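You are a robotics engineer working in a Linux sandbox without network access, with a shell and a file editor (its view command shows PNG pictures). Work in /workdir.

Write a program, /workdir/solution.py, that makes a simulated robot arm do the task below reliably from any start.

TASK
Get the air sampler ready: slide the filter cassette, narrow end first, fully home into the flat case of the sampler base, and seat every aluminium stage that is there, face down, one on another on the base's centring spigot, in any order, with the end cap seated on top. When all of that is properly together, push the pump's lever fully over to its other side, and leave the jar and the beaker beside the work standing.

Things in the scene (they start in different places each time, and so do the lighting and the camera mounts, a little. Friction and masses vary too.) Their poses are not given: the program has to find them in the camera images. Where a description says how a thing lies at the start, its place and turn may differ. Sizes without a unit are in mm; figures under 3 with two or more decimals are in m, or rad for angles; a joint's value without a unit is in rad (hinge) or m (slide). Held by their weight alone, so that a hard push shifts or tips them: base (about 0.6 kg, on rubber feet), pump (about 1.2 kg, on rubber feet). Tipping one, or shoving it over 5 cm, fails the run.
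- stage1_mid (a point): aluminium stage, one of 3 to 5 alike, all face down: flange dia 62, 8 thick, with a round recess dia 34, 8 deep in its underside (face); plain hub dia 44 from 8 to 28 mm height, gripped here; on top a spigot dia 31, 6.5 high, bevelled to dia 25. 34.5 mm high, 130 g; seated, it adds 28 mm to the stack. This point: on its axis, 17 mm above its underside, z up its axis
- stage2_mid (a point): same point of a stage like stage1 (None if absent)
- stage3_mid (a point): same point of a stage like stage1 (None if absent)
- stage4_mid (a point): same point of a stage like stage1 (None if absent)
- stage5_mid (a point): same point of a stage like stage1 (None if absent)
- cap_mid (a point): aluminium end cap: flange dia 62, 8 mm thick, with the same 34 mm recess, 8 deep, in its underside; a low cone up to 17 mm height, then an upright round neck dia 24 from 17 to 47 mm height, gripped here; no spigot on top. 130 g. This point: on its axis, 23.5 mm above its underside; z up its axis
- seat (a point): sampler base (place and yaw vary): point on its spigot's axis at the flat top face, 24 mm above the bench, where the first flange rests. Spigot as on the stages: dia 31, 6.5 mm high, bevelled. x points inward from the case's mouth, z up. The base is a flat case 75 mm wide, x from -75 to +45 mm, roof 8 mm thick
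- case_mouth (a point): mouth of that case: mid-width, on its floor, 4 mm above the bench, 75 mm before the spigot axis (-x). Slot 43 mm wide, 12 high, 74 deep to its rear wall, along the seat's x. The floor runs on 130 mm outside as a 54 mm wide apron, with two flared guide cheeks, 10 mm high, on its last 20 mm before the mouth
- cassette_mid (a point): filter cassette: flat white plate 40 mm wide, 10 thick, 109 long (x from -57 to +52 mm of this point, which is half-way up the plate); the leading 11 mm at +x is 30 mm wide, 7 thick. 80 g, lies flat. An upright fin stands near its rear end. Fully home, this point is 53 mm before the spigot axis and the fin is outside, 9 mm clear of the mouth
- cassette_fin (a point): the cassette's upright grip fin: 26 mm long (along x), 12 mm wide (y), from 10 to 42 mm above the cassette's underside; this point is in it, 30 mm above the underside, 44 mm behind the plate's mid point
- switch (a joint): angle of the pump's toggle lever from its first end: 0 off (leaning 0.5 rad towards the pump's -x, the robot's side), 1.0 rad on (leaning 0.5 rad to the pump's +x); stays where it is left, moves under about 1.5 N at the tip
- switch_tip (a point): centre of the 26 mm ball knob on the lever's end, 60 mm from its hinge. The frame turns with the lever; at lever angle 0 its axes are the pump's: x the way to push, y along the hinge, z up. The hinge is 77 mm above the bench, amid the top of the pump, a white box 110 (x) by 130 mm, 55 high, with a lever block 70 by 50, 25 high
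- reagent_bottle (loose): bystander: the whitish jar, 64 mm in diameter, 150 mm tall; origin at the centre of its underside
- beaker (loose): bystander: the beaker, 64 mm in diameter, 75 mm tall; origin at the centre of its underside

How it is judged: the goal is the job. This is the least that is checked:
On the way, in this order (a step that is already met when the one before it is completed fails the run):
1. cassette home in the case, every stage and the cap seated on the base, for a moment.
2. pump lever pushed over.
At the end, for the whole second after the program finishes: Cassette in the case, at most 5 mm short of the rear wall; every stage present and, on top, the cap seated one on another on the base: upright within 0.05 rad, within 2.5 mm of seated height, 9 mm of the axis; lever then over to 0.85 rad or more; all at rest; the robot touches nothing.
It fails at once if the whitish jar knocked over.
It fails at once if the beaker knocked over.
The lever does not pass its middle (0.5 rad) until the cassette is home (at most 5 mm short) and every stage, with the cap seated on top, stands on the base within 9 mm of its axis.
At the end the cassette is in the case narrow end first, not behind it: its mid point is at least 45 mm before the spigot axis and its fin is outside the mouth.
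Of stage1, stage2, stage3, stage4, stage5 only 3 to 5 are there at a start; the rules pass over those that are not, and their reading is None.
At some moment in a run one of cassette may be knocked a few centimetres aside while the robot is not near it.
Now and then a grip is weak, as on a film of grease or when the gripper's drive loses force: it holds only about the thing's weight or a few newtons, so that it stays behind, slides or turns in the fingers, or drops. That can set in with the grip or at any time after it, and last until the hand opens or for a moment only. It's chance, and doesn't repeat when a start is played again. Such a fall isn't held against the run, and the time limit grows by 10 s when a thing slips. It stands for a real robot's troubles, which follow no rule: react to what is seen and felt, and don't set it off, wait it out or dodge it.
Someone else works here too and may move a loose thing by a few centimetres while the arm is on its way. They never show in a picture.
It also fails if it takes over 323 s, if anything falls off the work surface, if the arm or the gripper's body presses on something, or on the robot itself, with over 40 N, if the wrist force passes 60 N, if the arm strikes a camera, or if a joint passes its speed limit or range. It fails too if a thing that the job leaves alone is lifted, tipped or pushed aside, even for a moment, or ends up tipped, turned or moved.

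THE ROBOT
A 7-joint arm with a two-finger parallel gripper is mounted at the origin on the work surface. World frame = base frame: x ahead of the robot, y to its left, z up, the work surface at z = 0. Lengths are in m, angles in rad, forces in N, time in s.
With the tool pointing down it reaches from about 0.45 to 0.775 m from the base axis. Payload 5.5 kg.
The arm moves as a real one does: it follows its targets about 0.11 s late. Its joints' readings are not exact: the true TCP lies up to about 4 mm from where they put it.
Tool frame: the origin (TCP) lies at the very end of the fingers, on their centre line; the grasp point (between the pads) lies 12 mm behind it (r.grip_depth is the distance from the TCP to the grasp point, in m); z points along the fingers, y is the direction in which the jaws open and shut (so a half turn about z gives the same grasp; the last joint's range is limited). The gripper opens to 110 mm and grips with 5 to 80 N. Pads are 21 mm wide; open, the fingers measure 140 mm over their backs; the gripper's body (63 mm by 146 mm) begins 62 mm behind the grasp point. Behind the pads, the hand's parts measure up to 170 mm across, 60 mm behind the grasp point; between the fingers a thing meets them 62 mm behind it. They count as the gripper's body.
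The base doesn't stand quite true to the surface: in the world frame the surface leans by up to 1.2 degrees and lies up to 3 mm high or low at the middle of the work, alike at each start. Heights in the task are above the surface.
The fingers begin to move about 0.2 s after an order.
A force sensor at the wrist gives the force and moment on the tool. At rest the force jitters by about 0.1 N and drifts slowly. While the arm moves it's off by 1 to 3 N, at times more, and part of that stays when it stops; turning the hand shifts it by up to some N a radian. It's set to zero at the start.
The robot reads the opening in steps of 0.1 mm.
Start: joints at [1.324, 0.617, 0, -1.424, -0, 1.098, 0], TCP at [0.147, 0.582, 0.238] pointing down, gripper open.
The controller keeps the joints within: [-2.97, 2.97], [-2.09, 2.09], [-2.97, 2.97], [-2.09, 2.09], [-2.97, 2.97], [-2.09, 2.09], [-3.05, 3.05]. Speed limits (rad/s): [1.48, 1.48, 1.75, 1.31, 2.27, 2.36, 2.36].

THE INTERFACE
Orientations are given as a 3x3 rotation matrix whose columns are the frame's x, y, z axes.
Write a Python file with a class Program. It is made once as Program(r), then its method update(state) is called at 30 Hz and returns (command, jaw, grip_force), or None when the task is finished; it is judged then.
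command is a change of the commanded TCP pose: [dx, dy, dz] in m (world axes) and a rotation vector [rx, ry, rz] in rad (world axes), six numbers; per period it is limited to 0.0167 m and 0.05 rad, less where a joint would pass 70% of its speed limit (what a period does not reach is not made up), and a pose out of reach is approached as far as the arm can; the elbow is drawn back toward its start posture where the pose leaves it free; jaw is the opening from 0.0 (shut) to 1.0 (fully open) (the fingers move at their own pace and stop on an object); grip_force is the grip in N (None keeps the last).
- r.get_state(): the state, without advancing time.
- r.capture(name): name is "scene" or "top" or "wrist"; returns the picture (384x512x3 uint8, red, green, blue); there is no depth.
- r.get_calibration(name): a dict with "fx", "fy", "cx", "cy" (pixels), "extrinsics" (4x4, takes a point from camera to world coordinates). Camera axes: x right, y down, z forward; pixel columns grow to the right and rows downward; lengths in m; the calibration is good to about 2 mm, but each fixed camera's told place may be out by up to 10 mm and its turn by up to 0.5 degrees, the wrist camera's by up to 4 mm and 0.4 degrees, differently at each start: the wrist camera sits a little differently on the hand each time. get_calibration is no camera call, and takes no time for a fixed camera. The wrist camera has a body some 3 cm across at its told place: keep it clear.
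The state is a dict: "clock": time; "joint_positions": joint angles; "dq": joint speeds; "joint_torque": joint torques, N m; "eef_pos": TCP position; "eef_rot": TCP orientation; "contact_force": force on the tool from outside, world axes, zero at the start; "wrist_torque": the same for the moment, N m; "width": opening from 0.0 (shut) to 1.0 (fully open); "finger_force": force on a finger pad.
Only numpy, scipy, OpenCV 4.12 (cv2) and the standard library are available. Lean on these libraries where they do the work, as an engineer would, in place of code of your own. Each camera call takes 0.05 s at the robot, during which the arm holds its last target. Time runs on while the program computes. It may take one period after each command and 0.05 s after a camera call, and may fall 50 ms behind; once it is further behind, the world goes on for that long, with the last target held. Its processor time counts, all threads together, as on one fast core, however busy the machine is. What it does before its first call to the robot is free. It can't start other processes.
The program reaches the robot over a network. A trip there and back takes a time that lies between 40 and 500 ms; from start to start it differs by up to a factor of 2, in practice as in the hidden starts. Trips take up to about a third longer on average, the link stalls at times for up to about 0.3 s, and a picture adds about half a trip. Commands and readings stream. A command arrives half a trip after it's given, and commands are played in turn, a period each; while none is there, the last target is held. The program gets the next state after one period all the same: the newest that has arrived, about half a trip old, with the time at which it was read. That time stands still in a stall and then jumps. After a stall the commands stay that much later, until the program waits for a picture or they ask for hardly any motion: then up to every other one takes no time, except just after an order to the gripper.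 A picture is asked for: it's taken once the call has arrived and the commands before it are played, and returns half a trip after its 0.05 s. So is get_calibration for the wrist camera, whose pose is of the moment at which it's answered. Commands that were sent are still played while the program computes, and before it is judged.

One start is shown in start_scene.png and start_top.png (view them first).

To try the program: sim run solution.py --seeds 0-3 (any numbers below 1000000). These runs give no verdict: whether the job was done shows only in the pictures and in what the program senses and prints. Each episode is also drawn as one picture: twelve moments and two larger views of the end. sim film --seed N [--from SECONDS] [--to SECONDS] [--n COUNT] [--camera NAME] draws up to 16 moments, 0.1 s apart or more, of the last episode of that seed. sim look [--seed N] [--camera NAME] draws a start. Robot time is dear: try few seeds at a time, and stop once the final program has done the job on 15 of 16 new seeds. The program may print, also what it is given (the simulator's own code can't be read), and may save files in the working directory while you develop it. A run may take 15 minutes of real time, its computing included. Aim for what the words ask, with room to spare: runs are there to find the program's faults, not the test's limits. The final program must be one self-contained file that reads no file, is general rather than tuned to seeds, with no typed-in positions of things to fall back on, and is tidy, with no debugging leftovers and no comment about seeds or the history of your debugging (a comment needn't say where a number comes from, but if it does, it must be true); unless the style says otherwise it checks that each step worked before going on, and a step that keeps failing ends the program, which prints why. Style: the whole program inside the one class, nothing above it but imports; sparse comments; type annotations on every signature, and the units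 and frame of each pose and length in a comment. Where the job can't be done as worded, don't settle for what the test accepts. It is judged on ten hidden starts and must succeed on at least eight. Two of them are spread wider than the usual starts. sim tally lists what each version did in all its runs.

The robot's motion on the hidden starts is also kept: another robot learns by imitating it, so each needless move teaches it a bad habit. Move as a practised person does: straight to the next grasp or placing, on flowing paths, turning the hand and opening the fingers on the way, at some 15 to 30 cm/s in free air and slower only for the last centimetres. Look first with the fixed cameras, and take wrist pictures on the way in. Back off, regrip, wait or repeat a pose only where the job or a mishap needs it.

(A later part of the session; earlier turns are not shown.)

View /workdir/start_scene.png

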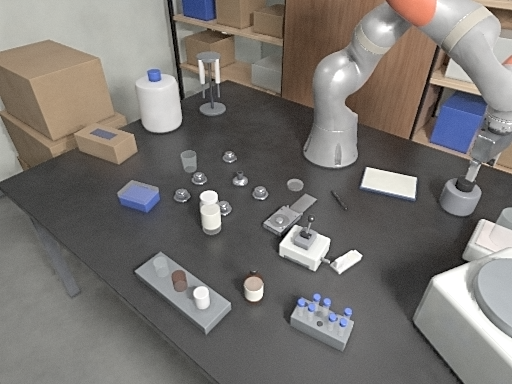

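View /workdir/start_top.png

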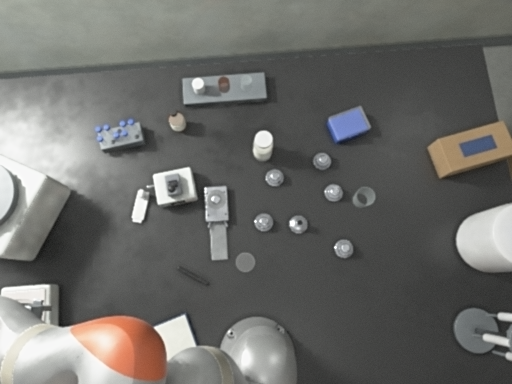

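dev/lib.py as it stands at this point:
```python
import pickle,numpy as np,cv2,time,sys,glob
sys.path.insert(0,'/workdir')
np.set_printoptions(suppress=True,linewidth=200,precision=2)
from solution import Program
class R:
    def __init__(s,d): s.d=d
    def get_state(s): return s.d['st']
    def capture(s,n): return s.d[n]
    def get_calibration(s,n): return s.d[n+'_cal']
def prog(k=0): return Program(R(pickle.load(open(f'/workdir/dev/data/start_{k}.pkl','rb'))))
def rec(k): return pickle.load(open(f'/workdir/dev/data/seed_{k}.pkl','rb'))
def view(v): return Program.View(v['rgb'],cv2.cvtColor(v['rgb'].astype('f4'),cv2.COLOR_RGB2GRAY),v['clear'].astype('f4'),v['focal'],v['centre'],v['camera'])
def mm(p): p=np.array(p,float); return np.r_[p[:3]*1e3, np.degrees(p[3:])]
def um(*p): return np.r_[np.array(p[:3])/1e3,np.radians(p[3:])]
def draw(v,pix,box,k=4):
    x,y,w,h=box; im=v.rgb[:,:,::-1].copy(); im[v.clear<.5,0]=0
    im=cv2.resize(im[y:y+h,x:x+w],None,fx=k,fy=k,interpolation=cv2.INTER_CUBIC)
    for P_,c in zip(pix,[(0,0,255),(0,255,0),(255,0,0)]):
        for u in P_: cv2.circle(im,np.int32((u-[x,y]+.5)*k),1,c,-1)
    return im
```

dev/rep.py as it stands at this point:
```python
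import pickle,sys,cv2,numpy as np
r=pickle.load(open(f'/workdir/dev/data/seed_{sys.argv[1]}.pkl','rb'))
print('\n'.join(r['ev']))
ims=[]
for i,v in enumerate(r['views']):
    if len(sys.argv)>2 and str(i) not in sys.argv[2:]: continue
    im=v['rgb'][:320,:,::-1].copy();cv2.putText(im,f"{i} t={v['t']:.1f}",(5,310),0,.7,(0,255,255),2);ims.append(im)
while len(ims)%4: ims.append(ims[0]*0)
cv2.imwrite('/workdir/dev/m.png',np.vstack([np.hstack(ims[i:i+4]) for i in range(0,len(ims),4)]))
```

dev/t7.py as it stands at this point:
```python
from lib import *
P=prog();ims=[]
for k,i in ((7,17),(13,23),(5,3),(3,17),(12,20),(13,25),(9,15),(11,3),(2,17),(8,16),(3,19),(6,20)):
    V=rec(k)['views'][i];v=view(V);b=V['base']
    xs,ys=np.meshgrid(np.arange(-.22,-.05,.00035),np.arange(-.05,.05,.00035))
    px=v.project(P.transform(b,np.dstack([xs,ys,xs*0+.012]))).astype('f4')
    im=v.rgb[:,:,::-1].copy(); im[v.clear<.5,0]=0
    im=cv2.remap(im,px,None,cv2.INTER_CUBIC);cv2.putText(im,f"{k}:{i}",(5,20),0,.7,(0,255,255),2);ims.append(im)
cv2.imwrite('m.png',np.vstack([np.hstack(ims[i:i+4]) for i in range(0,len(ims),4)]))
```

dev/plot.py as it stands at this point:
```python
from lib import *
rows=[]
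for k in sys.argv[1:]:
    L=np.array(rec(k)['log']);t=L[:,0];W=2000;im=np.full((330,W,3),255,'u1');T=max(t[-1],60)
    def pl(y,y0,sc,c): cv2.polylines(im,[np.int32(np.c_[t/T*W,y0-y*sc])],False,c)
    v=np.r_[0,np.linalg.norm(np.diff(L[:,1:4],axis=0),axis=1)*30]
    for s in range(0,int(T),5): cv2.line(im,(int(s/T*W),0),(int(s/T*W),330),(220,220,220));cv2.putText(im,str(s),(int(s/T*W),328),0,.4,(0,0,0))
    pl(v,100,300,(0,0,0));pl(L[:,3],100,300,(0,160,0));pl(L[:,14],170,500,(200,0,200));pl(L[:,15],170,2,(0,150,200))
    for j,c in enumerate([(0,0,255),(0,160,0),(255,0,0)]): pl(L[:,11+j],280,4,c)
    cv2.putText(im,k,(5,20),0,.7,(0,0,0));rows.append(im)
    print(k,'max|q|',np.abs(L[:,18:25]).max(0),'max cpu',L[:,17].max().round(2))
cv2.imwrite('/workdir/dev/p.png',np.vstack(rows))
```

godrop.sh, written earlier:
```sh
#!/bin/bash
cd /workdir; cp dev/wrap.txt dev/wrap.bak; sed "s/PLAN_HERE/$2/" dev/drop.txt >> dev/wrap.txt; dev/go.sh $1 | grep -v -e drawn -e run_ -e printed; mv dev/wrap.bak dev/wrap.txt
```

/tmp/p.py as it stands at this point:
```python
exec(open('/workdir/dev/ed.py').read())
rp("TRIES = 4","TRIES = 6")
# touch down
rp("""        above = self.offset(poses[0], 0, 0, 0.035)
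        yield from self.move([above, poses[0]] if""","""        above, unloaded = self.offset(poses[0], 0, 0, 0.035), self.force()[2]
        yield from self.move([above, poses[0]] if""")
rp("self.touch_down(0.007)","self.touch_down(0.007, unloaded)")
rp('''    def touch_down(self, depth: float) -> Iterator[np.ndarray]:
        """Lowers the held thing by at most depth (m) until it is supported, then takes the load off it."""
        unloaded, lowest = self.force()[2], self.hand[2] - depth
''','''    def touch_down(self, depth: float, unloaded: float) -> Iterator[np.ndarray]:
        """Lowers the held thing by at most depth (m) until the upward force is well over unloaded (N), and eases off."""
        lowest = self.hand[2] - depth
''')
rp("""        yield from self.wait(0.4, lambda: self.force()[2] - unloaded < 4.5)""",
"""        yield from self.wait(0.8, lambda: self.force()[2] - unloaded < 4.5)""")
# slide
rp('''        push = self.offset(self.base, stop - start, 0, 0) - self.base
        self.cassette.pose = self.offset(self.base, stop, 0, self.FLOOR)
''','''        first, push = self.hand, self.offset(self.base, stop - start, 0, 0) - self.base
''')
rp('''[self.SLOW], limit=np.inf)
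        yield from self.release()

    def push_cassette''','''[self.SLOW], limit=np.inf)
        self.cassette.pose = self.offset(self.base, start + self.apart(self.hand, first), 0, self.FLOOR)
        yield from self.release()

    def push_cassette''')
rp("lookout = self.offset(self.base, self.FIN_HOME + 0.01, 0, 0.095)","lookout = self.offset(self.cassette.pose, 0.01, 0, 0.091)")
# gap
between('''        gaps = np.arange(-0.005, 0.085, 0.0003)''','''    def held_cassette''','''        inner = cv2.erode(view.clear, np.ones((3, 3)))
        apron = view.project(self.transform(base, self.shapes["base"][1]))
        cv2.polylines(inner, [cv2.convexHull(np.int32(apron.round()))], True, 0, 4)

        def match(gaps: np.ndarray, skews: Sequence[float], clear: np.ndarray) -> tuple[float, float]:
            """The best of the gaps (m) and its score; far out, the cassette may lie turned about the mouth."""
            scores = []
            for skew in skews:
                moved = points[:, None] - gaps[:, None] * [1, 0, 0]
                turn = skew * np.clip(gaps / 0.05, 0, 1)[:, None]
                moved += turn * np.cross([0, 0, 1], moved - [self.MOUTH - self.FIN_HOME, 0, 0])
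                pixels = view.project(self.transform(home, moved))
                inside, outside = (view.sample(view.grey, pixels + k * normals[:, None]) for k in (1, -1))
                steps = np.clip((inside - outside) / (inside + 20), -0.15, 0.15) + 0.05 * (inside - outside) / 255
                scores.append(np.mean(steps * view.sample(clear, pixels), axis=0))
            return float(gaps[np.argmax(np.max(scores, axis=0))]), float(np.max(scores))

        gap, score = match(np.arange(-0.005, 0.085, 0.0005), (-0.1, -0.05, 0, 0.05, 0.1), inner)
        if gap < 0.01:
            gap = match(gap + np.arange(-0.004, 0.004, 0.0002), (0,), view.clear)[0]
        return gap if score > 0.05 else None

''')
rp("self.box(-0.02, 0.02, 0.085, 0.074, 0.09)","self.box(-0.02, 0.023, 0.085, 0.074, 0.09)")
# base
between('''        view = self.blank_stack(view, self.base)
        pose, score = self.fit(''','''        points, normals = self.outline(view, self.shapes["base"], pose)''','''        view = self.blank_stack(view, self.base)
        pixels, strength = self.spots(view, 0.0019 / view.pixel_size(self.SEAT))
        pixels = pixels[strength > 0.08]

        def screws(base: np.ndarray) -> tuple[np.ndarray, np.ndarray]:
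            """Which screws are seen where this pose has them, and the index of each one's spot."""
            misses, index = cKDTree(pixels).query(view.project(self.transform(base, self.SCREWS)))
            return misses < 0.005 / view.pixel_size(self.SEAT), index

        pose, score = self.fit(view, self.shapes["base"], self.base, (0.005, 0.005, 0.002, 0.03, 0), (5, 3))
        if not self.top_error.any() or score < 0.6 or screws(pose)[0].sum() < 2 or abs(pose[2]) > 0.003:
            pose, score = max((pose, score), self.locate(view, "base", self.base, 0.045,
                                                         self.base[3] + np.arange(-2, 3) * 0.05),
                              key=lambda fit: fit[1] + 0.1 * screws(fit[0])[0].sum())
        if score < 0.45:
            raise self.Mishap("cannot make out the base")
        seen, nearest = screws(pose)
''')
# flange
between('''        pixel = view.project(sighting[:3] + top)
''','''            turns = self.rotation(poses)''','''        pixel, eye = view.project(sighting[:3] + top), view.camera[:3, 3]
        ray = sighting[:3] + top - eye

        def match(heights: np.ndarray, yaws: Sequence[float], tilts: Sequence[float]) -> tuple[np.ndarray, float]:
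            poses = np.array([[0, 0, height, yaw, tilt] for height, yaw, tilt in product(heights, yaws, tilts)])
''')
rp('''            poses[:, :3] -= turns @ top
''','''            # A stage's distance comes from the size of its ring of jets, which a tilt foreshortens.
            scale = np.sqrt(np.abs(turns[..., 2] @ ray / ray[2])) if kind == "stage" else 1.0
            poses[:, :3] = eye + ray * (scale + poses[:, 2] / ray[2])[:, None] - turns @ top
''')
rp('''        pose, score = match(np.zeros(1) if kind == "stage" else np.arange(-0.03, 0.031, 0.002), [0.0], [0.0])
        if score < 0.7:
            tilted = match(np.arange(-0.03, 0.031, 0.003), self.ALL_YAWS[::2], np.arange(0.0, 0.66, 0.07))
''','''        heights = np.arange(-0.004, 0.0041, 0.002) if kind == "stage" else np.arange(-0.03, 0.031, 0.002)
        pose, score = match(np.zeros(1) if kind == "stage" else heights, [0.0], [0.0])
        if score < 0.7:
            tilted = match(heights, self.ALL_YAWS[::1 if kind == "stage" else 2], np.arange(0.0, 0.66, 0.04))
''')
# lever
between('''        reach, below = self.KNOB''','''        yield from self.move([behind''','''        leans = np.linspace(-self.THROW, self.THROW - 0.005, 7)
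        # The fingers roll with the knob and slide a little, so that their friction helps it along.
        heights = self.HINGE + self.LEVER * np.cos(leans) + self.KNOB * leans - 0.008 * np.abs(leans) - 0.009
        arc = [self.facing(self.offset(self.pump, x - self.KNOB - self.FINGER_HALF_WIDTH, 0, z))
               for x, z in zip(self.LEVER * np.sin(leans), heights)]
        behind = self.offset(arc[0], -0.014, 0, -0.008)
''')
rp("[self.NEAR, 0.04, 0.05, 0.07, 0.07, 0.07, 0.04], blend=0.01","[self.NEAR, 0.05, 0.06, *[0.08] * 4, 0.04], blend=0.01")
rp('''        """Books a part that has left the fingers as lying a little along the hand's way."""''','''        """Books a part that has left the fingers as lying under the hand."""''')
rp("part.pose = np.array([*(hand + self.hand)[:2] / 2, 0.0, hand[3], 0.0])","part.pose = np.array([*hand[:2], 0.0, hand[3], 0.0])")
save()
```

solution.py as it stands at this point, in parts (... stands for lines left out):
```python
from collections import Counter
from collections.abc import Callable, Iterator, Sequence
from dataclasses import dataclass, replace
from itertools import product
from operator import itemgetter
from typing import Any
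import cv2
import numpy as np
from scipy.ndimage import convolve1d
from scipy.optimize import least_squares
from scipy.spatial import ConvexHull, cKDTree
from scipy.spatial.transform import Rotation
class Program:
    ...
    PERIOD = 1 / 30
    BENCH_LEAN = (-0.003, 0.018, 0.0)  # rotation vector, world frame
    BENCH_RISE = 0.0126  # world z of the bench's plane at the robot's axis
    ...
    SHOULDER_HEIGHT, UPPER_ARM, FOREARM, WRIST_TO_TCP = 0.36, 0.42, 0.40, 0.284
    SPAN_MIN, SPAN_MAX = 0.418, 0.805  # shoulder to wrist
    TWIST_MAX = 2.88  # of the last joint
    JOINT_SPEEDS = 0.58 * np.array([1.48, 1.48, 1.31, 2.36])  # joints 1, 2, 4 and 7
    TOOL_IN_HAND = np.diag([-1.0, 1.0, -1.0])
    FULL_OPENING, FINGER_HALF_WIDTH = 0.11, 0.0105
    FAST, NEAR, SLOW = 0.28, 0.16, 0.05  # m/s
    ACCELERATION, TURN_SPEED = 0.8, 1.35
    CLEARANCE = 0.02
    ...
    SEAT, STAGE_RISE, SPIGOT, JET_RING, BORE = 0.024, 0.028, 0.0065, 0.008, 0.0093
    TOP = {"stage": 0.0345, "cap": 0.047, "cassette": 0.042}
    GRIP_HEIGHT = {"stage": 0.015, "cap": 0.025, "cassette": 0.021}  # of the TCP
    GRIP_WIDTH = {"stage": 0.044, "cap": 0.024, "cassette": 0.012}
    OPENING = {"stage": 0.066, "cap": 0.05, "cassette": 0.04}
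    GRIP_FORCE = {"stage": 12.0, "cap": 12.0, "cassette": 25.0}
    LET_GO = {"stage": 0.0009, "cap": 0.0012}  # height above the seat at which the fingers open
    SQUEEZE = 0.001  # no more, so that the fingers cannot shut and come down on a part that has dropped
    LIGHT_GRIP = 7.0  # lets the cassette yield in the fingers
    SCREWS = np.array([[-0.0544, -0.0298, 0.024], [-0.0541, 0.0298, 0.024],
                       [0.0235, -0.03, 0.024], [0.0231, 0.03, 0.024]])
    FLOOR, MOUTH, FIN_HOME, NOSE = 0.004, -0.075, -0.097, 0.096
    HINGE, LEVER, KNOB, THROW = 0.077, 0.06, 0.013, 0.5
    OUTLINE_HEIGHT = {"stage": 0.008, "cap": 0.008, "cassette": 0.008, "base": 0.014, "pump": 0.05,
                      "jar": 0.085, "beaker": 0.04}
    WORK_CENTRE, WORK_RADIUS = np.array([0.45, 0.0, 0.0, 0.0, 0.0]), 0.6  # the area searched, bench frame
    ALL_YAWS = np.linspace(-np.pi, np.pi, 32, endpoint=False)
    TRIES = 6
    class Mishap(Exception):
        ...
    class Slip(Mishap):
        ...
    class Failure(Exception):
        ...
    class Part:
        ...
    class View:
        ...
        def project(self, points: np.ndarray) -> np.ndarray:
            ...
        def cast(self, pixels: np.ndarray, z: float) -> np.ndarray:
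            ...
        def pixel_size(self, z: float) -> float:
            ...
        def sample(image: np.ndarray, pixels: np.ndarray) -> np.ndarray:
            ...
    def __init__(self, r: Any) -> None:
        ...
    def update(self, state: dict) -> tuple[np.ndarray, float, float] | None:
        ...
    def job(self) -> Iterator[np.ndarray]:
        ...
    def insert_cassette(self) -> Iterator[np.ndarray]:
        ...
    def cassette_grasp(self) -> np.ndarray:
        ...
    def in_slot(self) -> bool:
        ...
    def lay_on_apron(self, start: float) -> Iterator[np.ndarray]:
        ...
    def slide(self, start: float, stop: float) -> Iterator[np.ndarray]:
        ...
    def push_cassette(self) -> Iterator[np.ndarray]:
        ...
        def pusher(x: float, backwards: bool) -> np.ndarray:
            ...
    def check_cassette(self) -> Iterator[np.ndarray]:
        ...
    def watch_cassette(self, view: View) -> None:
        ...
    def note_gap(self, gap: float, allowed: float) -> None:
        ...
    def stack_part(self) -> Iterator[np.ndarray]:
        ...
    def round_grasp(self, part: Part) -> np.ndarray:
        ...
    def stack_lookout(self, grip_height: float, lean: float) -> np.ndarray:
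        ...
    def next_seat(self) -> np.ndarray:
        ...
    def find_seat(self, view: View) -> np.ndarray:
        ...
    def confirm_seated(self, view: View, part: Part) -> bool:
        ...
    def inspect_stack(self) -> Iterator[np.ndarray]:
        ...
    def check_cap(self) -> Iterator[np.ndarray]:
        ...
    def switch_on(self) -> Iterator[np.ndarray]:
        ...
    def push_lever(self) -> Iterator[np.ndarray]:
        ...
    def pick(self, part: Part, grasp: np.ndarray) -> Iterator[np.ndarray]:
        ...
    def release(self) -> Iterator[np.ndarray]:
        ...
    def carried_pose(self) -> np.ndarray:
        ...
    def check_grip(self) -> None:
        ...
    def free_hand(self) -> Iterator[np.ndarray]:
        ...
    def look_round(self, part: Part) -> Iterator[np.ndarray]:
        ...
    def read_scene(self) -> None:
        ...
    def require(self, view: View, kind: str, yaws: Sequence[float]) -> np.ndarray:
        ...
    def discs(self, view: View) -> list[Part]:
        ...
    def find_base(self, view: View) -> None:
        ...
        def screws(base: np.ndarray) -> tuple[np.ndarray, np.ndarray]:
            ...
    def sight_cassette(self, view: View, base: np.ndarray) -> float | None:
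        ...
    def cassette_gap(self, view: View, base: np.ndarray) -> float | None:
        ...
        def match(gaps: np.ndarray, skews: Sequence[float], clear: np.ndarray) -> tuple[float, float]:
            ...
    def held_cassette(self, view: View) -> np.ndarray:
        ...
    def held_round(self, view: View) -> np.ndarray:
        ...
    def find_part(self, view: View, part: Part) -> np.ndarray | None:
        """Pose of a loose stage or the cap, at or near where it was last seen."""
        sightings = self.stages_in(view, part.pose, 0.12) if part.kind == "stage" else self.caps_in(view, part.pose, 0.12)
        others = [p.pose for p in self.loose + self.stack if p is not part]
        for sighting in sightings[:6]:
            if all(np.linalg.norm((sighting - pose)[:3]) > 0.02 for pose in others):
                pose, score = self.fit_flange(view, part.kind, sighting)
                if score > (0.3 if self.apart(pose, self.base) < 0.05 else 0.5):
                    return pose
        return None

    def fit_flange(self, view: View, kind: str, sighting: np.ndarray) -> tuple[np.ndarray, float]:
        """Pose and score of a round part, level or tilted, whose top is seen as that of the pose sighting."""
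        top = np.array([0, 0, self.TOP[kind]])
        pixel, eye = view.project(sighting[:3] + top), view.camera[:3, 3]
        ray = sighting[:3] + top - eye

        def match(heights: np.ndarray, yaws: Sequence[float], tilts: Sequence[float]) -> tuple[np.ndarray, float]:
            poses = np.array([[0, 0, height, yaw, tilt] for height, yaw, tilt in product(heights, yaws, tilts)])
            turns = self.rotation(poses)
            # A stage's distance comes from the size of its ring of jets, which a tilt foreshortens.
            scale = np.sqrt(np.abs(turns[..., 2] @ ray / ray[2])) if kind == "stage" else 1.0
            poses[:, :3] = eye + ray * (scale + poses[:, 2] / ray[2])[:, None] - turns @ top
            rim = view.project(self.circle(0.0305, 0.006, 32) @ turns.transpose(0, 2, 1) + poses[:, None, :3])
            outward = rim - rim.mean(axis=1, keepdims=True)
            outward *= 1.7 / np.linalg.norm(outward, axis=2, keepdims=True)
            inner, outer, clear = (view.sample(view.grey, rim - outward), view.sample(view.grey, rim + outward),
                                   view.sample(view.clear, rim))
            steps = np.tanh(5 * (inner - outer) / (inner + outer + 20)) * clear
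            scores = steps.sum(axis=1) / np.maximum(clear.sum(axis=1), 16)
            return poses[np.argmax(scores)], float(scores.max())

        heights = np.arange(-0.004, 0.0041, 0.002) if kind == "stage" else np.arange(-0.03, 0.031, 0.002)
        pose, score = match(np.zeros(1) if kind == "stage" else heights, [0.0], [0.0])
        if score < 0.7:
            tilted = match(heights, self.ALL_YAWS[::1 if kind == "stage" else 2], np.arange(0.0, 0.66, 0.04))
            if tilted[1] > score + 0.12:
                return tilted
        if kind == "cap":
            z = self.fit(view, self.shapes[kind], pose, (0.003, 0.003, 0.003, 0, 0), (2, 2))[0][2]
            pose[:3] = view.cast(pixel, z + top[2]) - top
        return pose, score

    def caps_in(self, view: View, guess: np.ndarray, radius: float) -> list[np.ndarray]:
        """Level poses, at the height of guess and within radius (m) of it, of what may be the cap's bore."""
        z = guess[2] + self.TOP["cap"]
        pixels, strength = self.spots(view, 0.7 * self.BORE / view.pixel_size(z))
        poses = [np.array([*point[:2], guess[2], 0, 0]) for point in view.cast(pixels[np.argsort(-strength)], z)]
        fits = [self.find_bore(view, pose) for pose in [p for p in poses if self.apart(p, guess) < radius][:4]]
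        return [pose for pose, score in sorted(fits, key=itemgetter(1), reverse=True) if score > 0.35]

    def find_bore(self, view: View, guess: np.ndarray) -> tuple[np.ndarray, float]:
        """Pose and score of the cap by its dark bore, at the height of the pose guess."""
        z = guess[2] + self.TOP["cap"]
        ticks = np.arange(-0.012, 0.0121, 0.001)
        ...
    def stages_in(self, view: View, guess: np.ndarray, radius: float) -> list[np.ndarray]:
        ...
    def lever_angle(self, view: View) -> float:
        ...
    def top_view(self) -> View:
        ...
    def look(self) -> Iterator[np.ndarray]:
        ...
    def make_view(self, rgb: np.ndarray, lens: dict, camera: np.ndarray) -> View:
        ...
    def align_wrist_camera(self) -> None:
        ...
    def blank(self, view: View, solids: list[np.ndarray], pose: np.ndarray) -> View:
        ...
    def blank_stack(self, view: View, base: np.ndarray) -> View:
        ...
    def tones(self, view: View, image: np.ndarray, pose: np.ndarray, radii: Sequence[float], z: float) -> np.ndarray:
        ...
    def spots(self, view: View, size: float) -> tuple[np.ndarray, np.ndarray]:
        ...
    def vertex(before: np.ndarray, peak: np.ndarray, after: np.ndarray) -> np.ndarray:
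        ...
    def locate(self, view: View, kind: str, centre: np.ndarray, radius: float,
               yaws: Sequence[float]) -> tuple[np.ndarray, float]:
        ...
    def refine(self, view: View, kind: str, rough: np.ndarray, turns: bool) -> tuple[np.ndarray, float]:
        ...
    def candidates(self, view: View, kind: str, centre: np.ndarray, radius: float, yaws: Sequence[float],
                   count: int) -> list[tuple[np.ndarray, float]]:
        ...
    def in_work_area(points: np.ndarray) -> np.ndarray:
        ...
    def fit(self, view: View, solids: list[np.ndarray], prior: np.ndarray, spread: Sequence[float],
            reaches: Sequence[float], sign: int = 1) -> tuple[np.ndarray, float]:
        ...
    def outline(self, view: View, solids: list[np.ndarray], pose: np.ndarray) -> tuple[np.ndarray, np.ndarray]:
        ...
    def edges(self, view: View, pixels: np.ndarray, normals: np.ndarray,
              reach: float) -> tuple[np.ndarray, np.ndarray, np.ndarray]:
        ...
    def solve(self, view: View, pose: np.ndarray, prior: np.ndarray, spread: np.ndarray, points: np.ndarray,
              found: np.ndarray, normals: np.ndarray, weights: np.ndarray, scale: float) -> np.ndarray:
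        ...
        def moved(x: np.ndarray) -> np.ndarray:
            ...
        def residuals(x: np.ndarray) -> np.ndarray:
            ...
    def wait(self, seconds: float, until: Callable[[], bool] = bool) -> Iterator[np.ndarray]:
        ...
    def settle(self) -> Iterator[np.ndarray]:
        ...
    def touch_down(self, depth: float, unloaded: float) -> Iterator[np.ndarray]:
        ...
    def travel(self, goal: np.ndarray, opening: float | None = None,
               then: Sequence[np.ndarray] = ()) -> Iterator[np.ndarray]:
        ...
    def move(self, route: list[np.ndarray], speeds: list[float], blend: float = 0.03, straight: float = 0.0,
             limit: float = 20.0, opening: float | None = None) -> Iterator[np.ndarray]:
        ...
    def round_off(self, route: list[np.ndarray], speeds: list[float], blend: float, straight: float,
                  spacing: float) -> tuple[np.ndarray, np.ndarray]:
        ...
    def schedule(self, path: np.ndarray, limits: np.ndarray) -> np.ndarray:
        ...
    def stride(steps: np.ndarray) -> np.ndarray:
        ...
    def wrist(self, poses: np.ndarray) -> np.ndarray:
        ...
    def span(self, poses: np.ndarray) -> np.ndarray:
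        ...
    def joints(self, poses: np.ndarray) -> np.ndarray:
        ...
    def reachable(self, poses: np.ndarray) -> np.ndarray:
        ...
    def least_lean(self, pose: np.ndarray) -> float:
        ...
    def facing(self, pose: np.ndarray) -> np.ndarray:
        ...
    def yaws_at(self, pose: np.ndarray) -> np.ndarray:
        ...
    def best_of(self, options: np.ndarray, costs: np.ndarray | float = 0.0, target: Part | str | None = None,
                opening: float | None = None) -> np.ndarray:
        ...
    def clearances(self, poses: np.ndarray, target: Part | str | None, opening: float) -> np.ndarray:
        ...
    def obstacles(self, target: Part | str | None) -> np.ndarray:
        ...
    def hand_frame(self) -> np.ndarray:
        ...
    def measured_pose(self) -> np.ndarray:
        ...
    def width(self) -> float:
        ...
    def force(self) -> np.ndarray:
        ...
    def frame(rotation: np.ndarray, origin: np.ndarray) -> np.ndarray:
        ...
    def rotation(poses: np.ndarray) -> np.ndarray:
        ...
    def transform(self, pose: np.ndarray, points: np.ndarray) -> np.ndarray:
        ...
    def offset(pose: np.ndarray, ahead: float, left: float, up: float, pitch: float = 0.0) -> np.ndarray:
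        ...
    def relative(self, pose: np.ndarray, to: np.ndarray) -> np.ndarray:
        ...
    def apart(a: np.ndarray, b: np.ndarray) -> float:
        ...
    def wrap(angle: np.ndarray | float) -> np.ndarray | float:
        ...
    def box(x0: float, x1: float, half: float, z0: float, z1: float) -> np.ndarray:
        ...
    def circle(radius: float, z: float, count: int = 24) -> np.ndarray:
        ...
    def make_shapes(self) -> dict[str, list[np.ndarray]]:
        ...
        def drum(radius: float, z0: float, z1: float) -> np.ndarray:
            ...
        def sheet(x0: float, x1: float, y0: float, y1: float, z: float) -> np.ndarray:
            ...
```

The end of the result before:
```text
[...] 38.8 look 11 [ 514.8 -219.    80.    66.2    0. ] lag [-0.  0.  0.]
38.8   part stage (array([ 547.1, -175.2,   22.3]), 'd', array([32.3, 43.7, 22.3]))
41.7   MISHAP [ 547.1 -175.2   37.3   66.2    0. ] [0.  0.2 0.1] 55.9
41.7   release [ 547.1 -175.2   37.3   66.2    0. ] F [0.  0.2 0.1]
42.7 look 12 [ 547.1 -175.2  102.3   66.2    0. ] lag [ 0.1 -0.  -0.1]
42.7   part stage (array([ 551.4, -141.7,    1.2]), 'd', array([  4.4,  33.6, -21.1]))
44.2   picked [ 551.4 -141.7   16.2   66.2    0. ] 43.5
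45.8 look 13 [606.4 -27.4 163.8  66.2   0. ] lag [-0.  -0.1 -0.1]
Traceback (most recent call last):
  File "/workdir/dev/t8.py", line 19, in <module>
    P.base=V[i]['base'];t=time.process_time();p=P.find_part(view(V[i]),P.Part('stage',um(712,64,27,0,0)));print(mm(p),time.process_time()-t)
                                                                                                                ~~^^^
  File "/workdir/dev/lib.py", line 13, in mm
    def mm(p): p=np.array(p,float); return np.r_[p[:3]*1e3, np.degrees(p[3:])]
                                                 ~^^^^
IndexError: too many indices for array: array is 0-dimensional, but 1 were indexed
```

```bash
cd /workdir/dev; cat > t9.py <<'P'
from lib import *
P=prog();V=rec(11)['views'];ims=[]
v=view(V[4]);P.base=V[4]['base'];P.top_error[0]=1e-9
print(P.fit(v,P.shapes['base'],P.base,(0.005, 0.005, 0.002, 0.03, 0), (5, 3)))
for c in P.candidates(v,'base',P.base,.045,P.base[3]+np.arange(-2,3)*.05,3): print(mm(c[0]),c[1])
P.find_base(v);print(mm(P.base))
ims.append(draw(v,[v.project(P.transform(P.base,P.outline(v,P.shapes['base'],P.base)[0])),v.project(P.transform(P.base,P.SCREWS))],(180,0,200,300),2))
for i in (8,9,10):
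    v=view(V[i]);P.base=V[i]['base'];S=P.stages_in(v,um(712,64,27,0,0),.12);pts=[]
    for s in S[:3]:
        p,sc=P.fit_flange(v,'stage',s);print(i,mm(s),mm(p),sc);pts.append(v.project(P.transform(p,P.circle(.0305,.006,32))))
    pts.append(v.project(P.transform(um(711.4,63.4,28.8,-135,9),P.circle(.0305,.006,32))))
    c=v.project(um(712,64,40,0,0)[:3]).astype(int)
    ims.append(draw(v,pts,(c[0]-60,c[1]-75,120,150),4))
cv2.imwrite('m.png',np.hstack(ims))
P
python3 t9.py
```

View /workdir/dev/m.png

```text
(array([ 0.7 ,  0.07,  0.  , -0.19,  0.  ]), 0.6136045741228962)
[719.89  71.35   0.39 -10.98   0.  ] 0.812915944966943
[698.46  76.62   5.6  -10.95   0.  ]
8 [707.53  59.38  27.69   0.     0.  ] [ 711.43   63.36   28.83 -135.      9.17] 0.5516601800918579
9 [706.42  57.79  23.09   0.     0.  ] [706.42  57.79  23.09   0.     0.  ] 0.28379112482070923
10 [706.93  59.02  27.29   0.     0.  ] [ 710.51   63.01   33.64 -157.5     6.88] 0.4056262671947479
```

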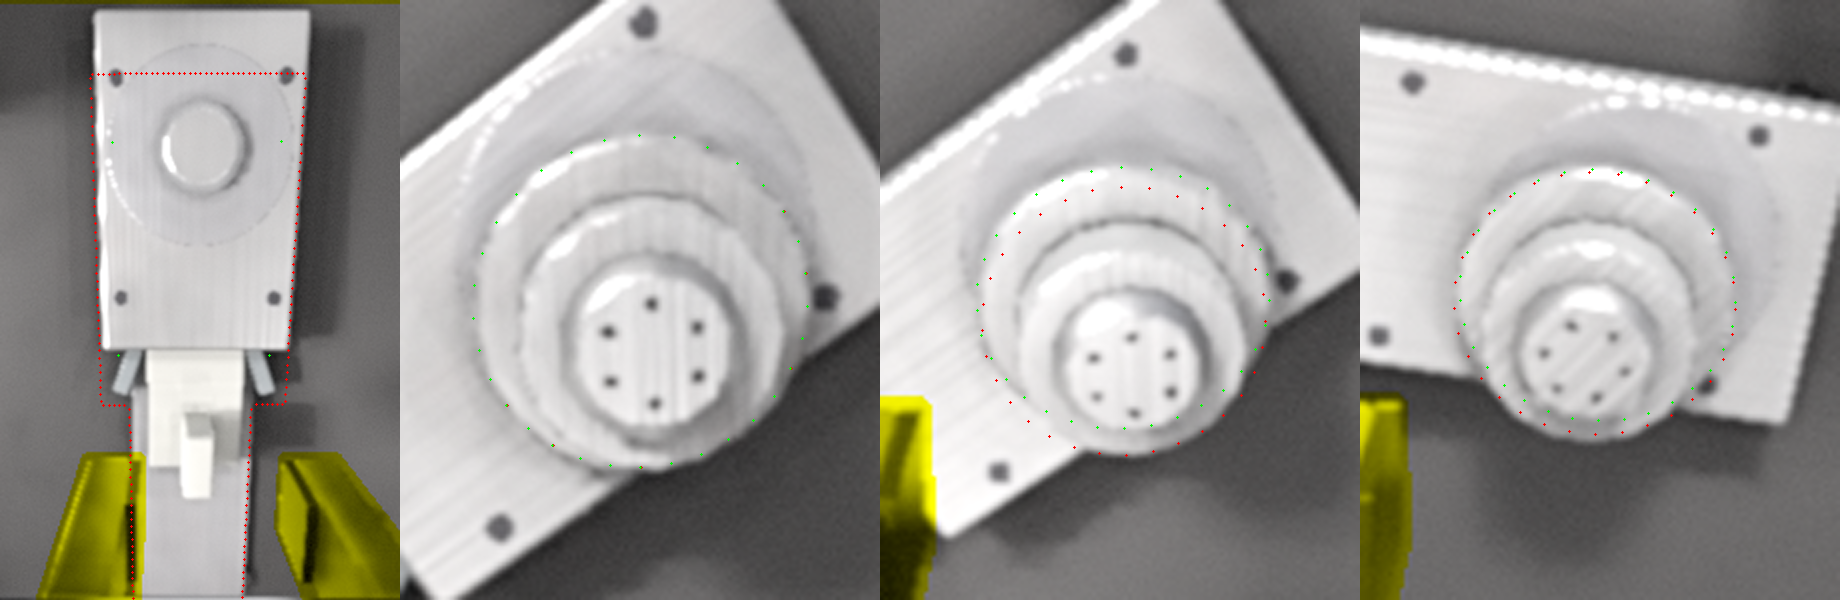

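```bash
cd /workdir && cat > /tmp/p.py <<'P'
exec(open('/workdir/dev/ed.py').read())
between('''        pixels, strength = self.spots(view, 0.0019''','''        points, normals = self.outline(view, self.shapes["base"], pose)''','''        pose, score = max(self.fit(view, self.shapes["base"], self.base, (0.005, 0.005, 0.002, 0.03, 0), (5, 3)),
                          self.locate(view, "base", self.base, 0.045, self.base[3] + np.arange(-2, 3) * 0.05),
                          key=itemgetter(1))
        if score < 0.45:
            raise self.Mishap("cannot make out the base")
        pixels, strength = self.spots(view, 0.0019 / view.pixel_size(self.SEAT))
        pixels = pixels[strength > 0.08]
        misses, nearest = cKDTree(pixels).query(view.project(self.transform(pose, self.SCREWS)))
        seen = misses < 0.005 / view.pixel_size(self.SEAT)
''')
between('''    def fit_flange(''','''    def caps_in''','''    def fit_flange(self, view: View, kind: str, sighting: np.ndarray) -> tuple[np.ndarray, float]:
        """Pose and score of a round part, level or tilted, whose top is seen as that of the pose sighting."""
        top, eye = np.array([0, 0, self.TOP[kind]]), view.camera[:3, 3]
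        ray = sighting[:3] + top - eye
        on_base = self.apart(sighting, self.base) < 0.05

        def match(heights: np.ndarray, yaws: Sequence[float], tilts: Sequence[float]) -> tuple[np.ndarray, float]:
            poses = np.array([[0, 0, height, yaw, tilt] for height, yaw, tilt in product(heights, yaws, tilts)])
            turns = self.rotation(poses)
            # A stage's distance comes from the size of its ring of jets, which a tilt foreshortens.
            scale = np.sqrt(np.abs(turns[..., 2] @ ray / ray[2])) if kind == "stage" else 1.0
            poses[:, :3] = eye + ray * (scale + poses[:, 2] / ray[2])[:, None] - turns @ top
            scores = rim_score(poses, turns, 0.0305, 0.006)
            if on_base and kind == "stage":
                scores = (scores + rim_score(poses, turns, 0.022, 0.027)) / 2
            return poses[np.argmax(scores)], float(scores.max())

        def rim_score(poses: np.ndarray, turns: np.ndarray, radius: float, z: float) -> np.ndarray:
            """How clearly the circle of this radius and height (m, the part's frame) shows at each pose."""
            rim = view.project(self.circle(radius, z, 32) @ turns.transpose(0, 2, 1) + poses[:, None, :3])
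            outward = rim - rim.mean(axis=1, keepdims=True)
            outward *= 1.7 / np.linalg.norm(outward, axis=2, keepdims=True)
            inner, middle, outer = (view.sample(view.grey, rim + k * outward) for k in (-1, 0, 1))
            steps = 2 * (np.abs(inner - middle) + np.abs(middle - outer)) if on_base else inner - outer
            clear = view.sample(view.clear, rim)
            return np.sum(np.tanh(5 * steps / (inner + outer + 20)) * clear, axis=1) / np.maximum(clear.sum(axis=1), 16)

        heights = np.arange(-0.004, 0.0041, 0.002) if kind == "stage" else np.arange(-0.03, 0.031, 0.002)
        pose, score = match(np.zeros(1) if kind == "stage" else heights, [0.0], [0.0])
        if score < 0.7:
            tilted = match(heights, self.ALL_YAWS[::1 if kind == "stage" else 2], np.arange(0.0, 0.66, 0.04))
            if tilted[1] > score + 0.1:
                return tilted
        if kind == "cap":
            z = self.fit(view, self.shapes[kind], pose, (0.003, 0.003, 0.003, 0, 0), (2, 2))[0][2]
            pose[:3] = eye + ray * (z + top[2] - eye[2]) / ray[2] - top
        return pose, score

''')
save()
P
python3 /tmp/p.py; cd dev; python3 t9.py; cat >> t9.py <<'P'
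import re
for k in (12,13):
  r=rec(k)
  for e in r['ev']:
    m=re.search(r'look (\d+)',e)
    if m: i=int(m[1])
    if 'seated True' in e and 'array' in e:
        V=r['views'][i];v=view(V);P.base=V['base']
        S=[s for s in P.stages_in(v,P.base+[0,0,V['hand'][2]-.085,0,0],.02) if P.apart(s,P.base)<.005]
        if S: t=time.process_time();p,sc=P.fit_flange(v,'stage',S[0]);print(k,i,mm(p-S[0]),round(sc,2),time.process_time()-t)
P
python3 t9.py | tail -n +7
```

```text
(array([ 0.7 ,  0.07,  0.  , -0.19,  0.  ]), 0.6136045741228962)
[719.89  71.35   0.39 -10.98   0.  ] 0.812915944966943
[719.63  71.13   1.4  -10.98   0.  ]
8 [707.53  59.38  27.69   0.     0.  ] [ 711.43   63.36   28.83 -135.      9.17] 0.7622320652008057
9 [706.42  57.79  23.09   0.     0.  ] [ 711.63   63.49   29.02 -135.      9.17] 0.6756722927093506
10 [706.93  59.02  27.29   0.     0.  ] [ 710.51   63.01   33.64 -157.5     6.88] 0.7067793607711792
12 11 [0. 0. 0. 0. 0.] 0.77 0.0006502400000001352
12 13 [0. 0. 0. 0. 0.] 0.65 0.08910050800000002
12 14 [0. 0. 0. 0. 0.] 0.62 0.08148518199999977
12 17 [0. 0. 0. 0. 0.] 0.59 0.0859117730000003
13 9 [0. 0. 0. 0. 0.] 0.68 0.07526653100000003
13 11 [0. 0. 0. 0. 0.] 0.69 0.07530613499999994
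13 13 [0. 0. 0. 0. 0.] 0.57 0.07063719599999985
13 14 [0. 0. 0. 0. 0.] 0.66 0.06813940900000004
13 17 [0. 0. 0. 0. 0.] 0.67 0.0613272570000003
13 22 [0. 0. 0. 0. 0.] 0.68 0.06563591100000021
```

```bash
cd /workdir && grep "PLAN =" dev/dbg.py; sed -i 's/if score > (0.3 if self.apart(pose, self.base) < 0.05 else 0.5):/if score > 0.5:/' solution.py; PL=$(grep "PLAN =" dev/dbg.py | sed 's/.*PLAN = //'); dev/godrop.sh 11-11 "$PL"; python3 dev/rep.py 11
```

```text
    PLAN = [('cassette',None,.15,2,.0004),('stage',0,.045,6,.003),('stage',2,.012,6,.003),('cap',None,.15,6,.003)]
seed 11: ran (77.58 s, 0.37 s of it while the program computed)
  peaks (forces smoothed over 0.04 s; joint_speed as a share of its limit): {'wrist_N': 24.16, 'joint_speed': 0.58}; upsets: ['cassette knocked at 29.7 s']
    insert_cassette: the cassette slipped from the fingers
    stack_part: the stage slipped from the fingers
    stack_part: the cap slipped from the fingers
    stack_part: the cap was not where it was expected
    switch_on: the cassette is 5 mm short of home
    Done: cassette home, 3 stages and the cap seated, pump on
1 run
0.1 top 0
0.1   locate base [691.5  78.2  -0.3 -10.9   0. ] 0.92
0.1   locate pump [602.5 360.6  -0.6  -6.9   0. ] 0.88
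0.1   locate cassette [418.3  69.6  -0.1  94.3   0. ] 0.97
0.1   locate jar [ 614.5 -232.9   -0.   -21.8    0. ] 0.91
4.0 look 1 [418.3  69.6  95.9  94.3   0. ] lag [0. 0. 0.]
4.0   locate cassette [430.6  67.1   1.3  93.9   0. ] 0.89
5.2   picked [430.6  67.1  22.3  93.9   0. ] 11.9
5.6   FORCED cassette [441.8  63.3  53.3  79.7   0. ]
6.3   MISHAP [474.6  52.3  69.4  38.5   0. ] [-0.1 -0.2 -0.4] 10.9
6.3   release [474.6  52.3  69.4  38.5   0. ] F [-0.1 -0.2 -0.4]
7.5 look 2 [454.3  59.1  96.   64.    0. ] lag [ 0. -0. -0.]
7.5   locate cassette [454.5  62.7   1.8  69.1   0. ] 0.91
8.8   picked [454.5  62.7  22.8  69.1   0. ] 11.9
10.5 look 3 [513.8  39.1  84.7 -10.9   0. ] lag [-0.  0. -0.]
10.5   heldcas d [-4.9  0.1 -1.8  0.2  6.5]
10.5   locate base [705.6  72.    1.8 -11.5   0. ] 0.77
10.5   base [705.7  73.    0.  -11.    0. ] d [14.3 -5.2  0.4 -0.1  0. ]
12.4   touch dz -0.3 [ 0.6 -0.1  3. ]
13.7   release [611.3  91.2  27.9 -11.2   0. ] F [-0.3  0.1  2.4]
15.3 look 4 [620.   89.6  95.  -11.    0. ] lag [ 0. -0.  0.]
15.3   locate base [706.2  73.6  -0.6 -11.    0. ] 0.85
15.3   base [707.   73.3   1.3 -11.1   0. ] d [ 1.2  0.3  1.2 -0.1  0. ]
15.3   gap -0.0
16.9 look 5 [ 575.  -137.4   80.   -26.     0. ] lag [-0.  0.  0.]
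16.9   part stage (array([ 572.3, -135.9,    0.4,    0. ,    0. ]), 'd', array([-2.7,  1.5,  0.5]))
18.2   picked [ 572.3 -135.9   15.4  -26.     0. ] 43.5
19.9 look 6 [648.9  34.2  80.3  34.    0. ] lag [-0.1  0.  -0.1]
19.9   held stage d [0.3 0.2 0.4] inhand [  0.3   0.2 -14.6]
19.9   locate base [706.4  74.4  -0.4 -11.    0. ] 0.87
19.9   base [707.2  74.1   0.6 -10.8   0. ] d [ 0.2  0.8 -0.7  0.2  0. ]
20.2   FORCED stage [670.7  49.   76.5  34.    0. ]
20.8   MISHAP [707.1  73.8  40.3  34.    0. ] [-0.2 -0.4  0.3] 42.7
20.8   release [707.1  73.8  40.3  34.    0. ] F [-0.2 -0.4  0.3]
22.5 look 7 [649.2  35.   94.6  34.    0. ] lag [0. 0. 0.]
22.5   locate base [706.3  73.9  -0.4 -11.2   0. ] 0.83
22.5   base [707.1  73.6   1.1 -11.    0. ] d [-0.1 -0.6  0.4 -0.2  0. ]
22.5   seated False [0. 0.] axis [0. 0.] []
22.5   part stage (array([ 693. ,   63.1,   28.8, -146.2,    9.2]), 'd', array([-14.1, -11. ,   4.1]))
23.5 look 8 [691.   61.8 108.6  34.    0. ] lag [-0.  0. -0.]
23.5   part stage (array([687.1,  58.6,  22.7,   0. ,   0. ]), 'd', array([-5.9, -4.6, -6.1]))
24.8   picked [687.1  58.6  37.7  34.    0. ] 43.6
25.8 look 9 [649.2  35.   79.6  34.    0. ] lag [-0.  0. -0.]
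25.8   held stage d [-0.9 -0.6  0.9] inhand [ -0.9  -0.6 -14.1]
25.8   locate base [706.1  73.9  -0.3 -11.1   0. ] 0.87
25.8   base [706.9  73.6   0.8 -11.    0. ] d [-0.3 -0.5  0.1 -0.2  0. ]
27.1   release [707.3  74.6  39.8  34.    0. ] F [0.2 0.7 6.4]
28.7 look 10 [648.9  34.5  94.8  34.    0. ] lag [0.1 0.  0. ]
28.7   locate base [705.8  73.6  -0.2 -11.2   0. ] 0.87
28.7   base [706.5  73.2   0.7 -11.    0. ] d [-0.4 -0.4 -0.   0.   0. ]
28.7   seated True [-2.2 -1.1] axis [-2.2 -1.1] [array([-2.2, -1. ,  0.6])]
31.2 look 11 [ 467.1 -374.7   79.9   34.     0. ] lag [-0.  0. -0.]
31.2   part stage (array([ 462.7, -372.9,    1.2,    0. ,    0. ]), 'd', array([-4.3,  1.8,  1.3]))
32.4   picked [ 462.7 -372.9   16.2   34.     0. ] 43.5
35.1 look 12 [646.7  33.4 107.8  34.    0. ] lag [-0.  -0.  -0.1]
35.1   held stage d [ 0.3  0.2 -0.4] inhand [  0.3   0.2 -15.4]
35.1   seated True [0.7 0.4] axis [-1.5 -0.7] [array([0.7, 0.4, 0.3])]
36.3   release [705.3  72.6  69.1  34.    0. ] F [-0.4  0.1 -1.6]
40.0 look 13 [ 446.1 -466.8   79.9   34.     0. ] lag [-0.1  0.1 -0. ]
40.0   part stage (array([ 440.7, -464.8,    1.1,    0. ,    0. ]), 'd', array([-5.3,  2. ,  1.1]))
41.2   picked [ 440.7 -464.8   16.1   34.     0. ] 43.5
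44.0 look 14 [647.4  33.8 135.8  34.    0. ] lag [-0.1 -0.  -0.1]
44.0   held stage d [ 0.3  0.2 -0.2] inhand [  0.3   0.2 -15.2]
44.0   seated True [ 0.4 -0.4] axis [-1.  -1.2] [array([ 0.4, -0.4,  0.1])]
44.5   FORCED stage [699.7  68.2 126.   34.    0. ]
45.8   release [705.7  72.1  96.9  34.    0. ] F [-4.5 -0.3 23.7]
47.4 look 15 [647.8  33.3 150.8  34.    0. ] lag [0.4 0.1 0.1]
47.4   locate base [706.   73.4  -0.2 -11.1   0. ] 0.86
47.4   base [706.9  73.    1.7 -10.8   0. ] d [-0.  -0.7  1.   0.2  0. ]
47.4   seated True [-0.3 -1.3] axis [-1.3 -2.5] [array([-0.3, -1.2,  0.8])]
49.5 look 16 [ 452.5 -258.8   89.9   34.     0. ] lag [0. 0. 0.]
49.5   part cap (array([ 447.9, -256. ,   -0.3,    0. ,    0. ]), 'd', array([-4.6,  2.8, -0.2]))
50.7   picked [ 447.9 -256.    24.7   34.     0. ] 23.6
52.0   FORCED cap [603.4 -31.7 147.4  34.    0. ]
52.9   MISHAP [647.6  32.  173.8  34.    0. ] [-0.3 -0.1  0.3] 22.5
52.9   release [647.6  32.  173.8  34.    0. ] F [-0.3 -0.1  0.3]
54.5 look 17 [647.6  32.   90.   49.    0. ] lag [-0.  0.  0.]
54.5   part cap None
56.7 top 18
56.7   MISHAP [381.2 323.6 240.   49.    0. ] [-1.   1.1  0.9] 50.0
56.7   release [381.2 323.6 240.   49.    0. ] F [-1.   1.1  0.9]
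59.4 look 19 [637.3 -40.7  89.9  49.    0. ] lag [-0.1  0.  -0. ]
59.4   part cap (array([635.4, -39.3,  -0.6,   0. ,   0. ]), 'd', array([-1.9,  1.4, -0.5]))
60.6   picked [635.4 -39.3  24.4  49.    0. ] 23.6
61.9 look 20 [659.7  18.3 173.8  49.    0. ] lag [-0.  -0.  -0.1]
61.9   held cap d [0.  0.3 0.4] inhand [  0.    0.3 -24.6]
61.9   seated True [0.9 0.7] axis [-0.4 -1.7] [array([0.8, 0.8, 1. ])]
63.1   release [706.7  71.7 134.5  49.    0. ] F [-0.4 -0.  -1.4]
64.5 look 21 [706.5  71.9 183.8  49.    0. ] lag [ 0.  0. -0.]
64.5   seated True [ 0.3 -0.2] axis [-0.1 -1.9] 0.9629805170755817
64.5 top 22
66.7 look 23 [542.3 364.5 159.4  -6.9   0. ] lag [ 0. -0. -0.]
66.7   locate pump [615.9 355.1   0.6  -7.5   0. ] 0.83
66.7   lever -0.01 [615.9 355.1   0.6  -7.5   0. ] d [-0.8 -0.3  1.2 -0.6  0. ]
66.7 top 24
66.7   gap 5.0
66.7   MISHAP [542.3 364.5 159.4  -6.9   0. ] [-0.4  0.1  0.2] 0.5
66.7   release [542.3 364.5 159.4  -6.9   0. ] F [-0.4  0.1  0.2]
71.0 look 25 [706.8  71.7 183.8 -11.    0. ] lag [-0. -0. -0.]
71.0   seated True [0.2 0. ] axis [ 0.  -1.9] 0.8862508551958493
71.0   gap -0.0
73.0 look 26 [541.6 365.  160.6  -7.5   0. ] lag [ 0. -0.  0.]
73.0   locate pump [615.7 355.4   1.   -7.4   0. ] 0.84
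73.0   lever 0.01 [615.7 355.4   1.   -7.4   0. ] d [-0.2  0.2  0.3  0.1  0. ]
73.0 top 27
73.0   gap None
76.0 look 28 [576.1 360.5 162.3  -7.4   0. ] lag [0. 0. 0.]
76.0   locate pump [616.2 355.1   0.8  -7.5   0. ] 0.89
76.0   lever 1.0 [616.2 355.1   0.8  -7.5   0. ] d [ 0.4 -0.3 -0.2 -0.   0. ]
76.0 top 29
76.0   gap None
```

```bash
cd /workdir/dev && sed -i 's/for k,i in ((7,17).*):/for k,i in [tuple(map(int,a.split(":"))) for a in sys.argv[1:]]:/' t7.py && python3 t7.py 11:22 11:24 11:27 11:29 11:21 11:25 11:15 11:12; python3 plot.py 11
```

View /workdir/dev/m.png

View /workdir/dev/p.png

```text
11 max|q| [1.32 1.13 0.35 2.08 0.34 1.24 1.52] max cpu 0.58
```

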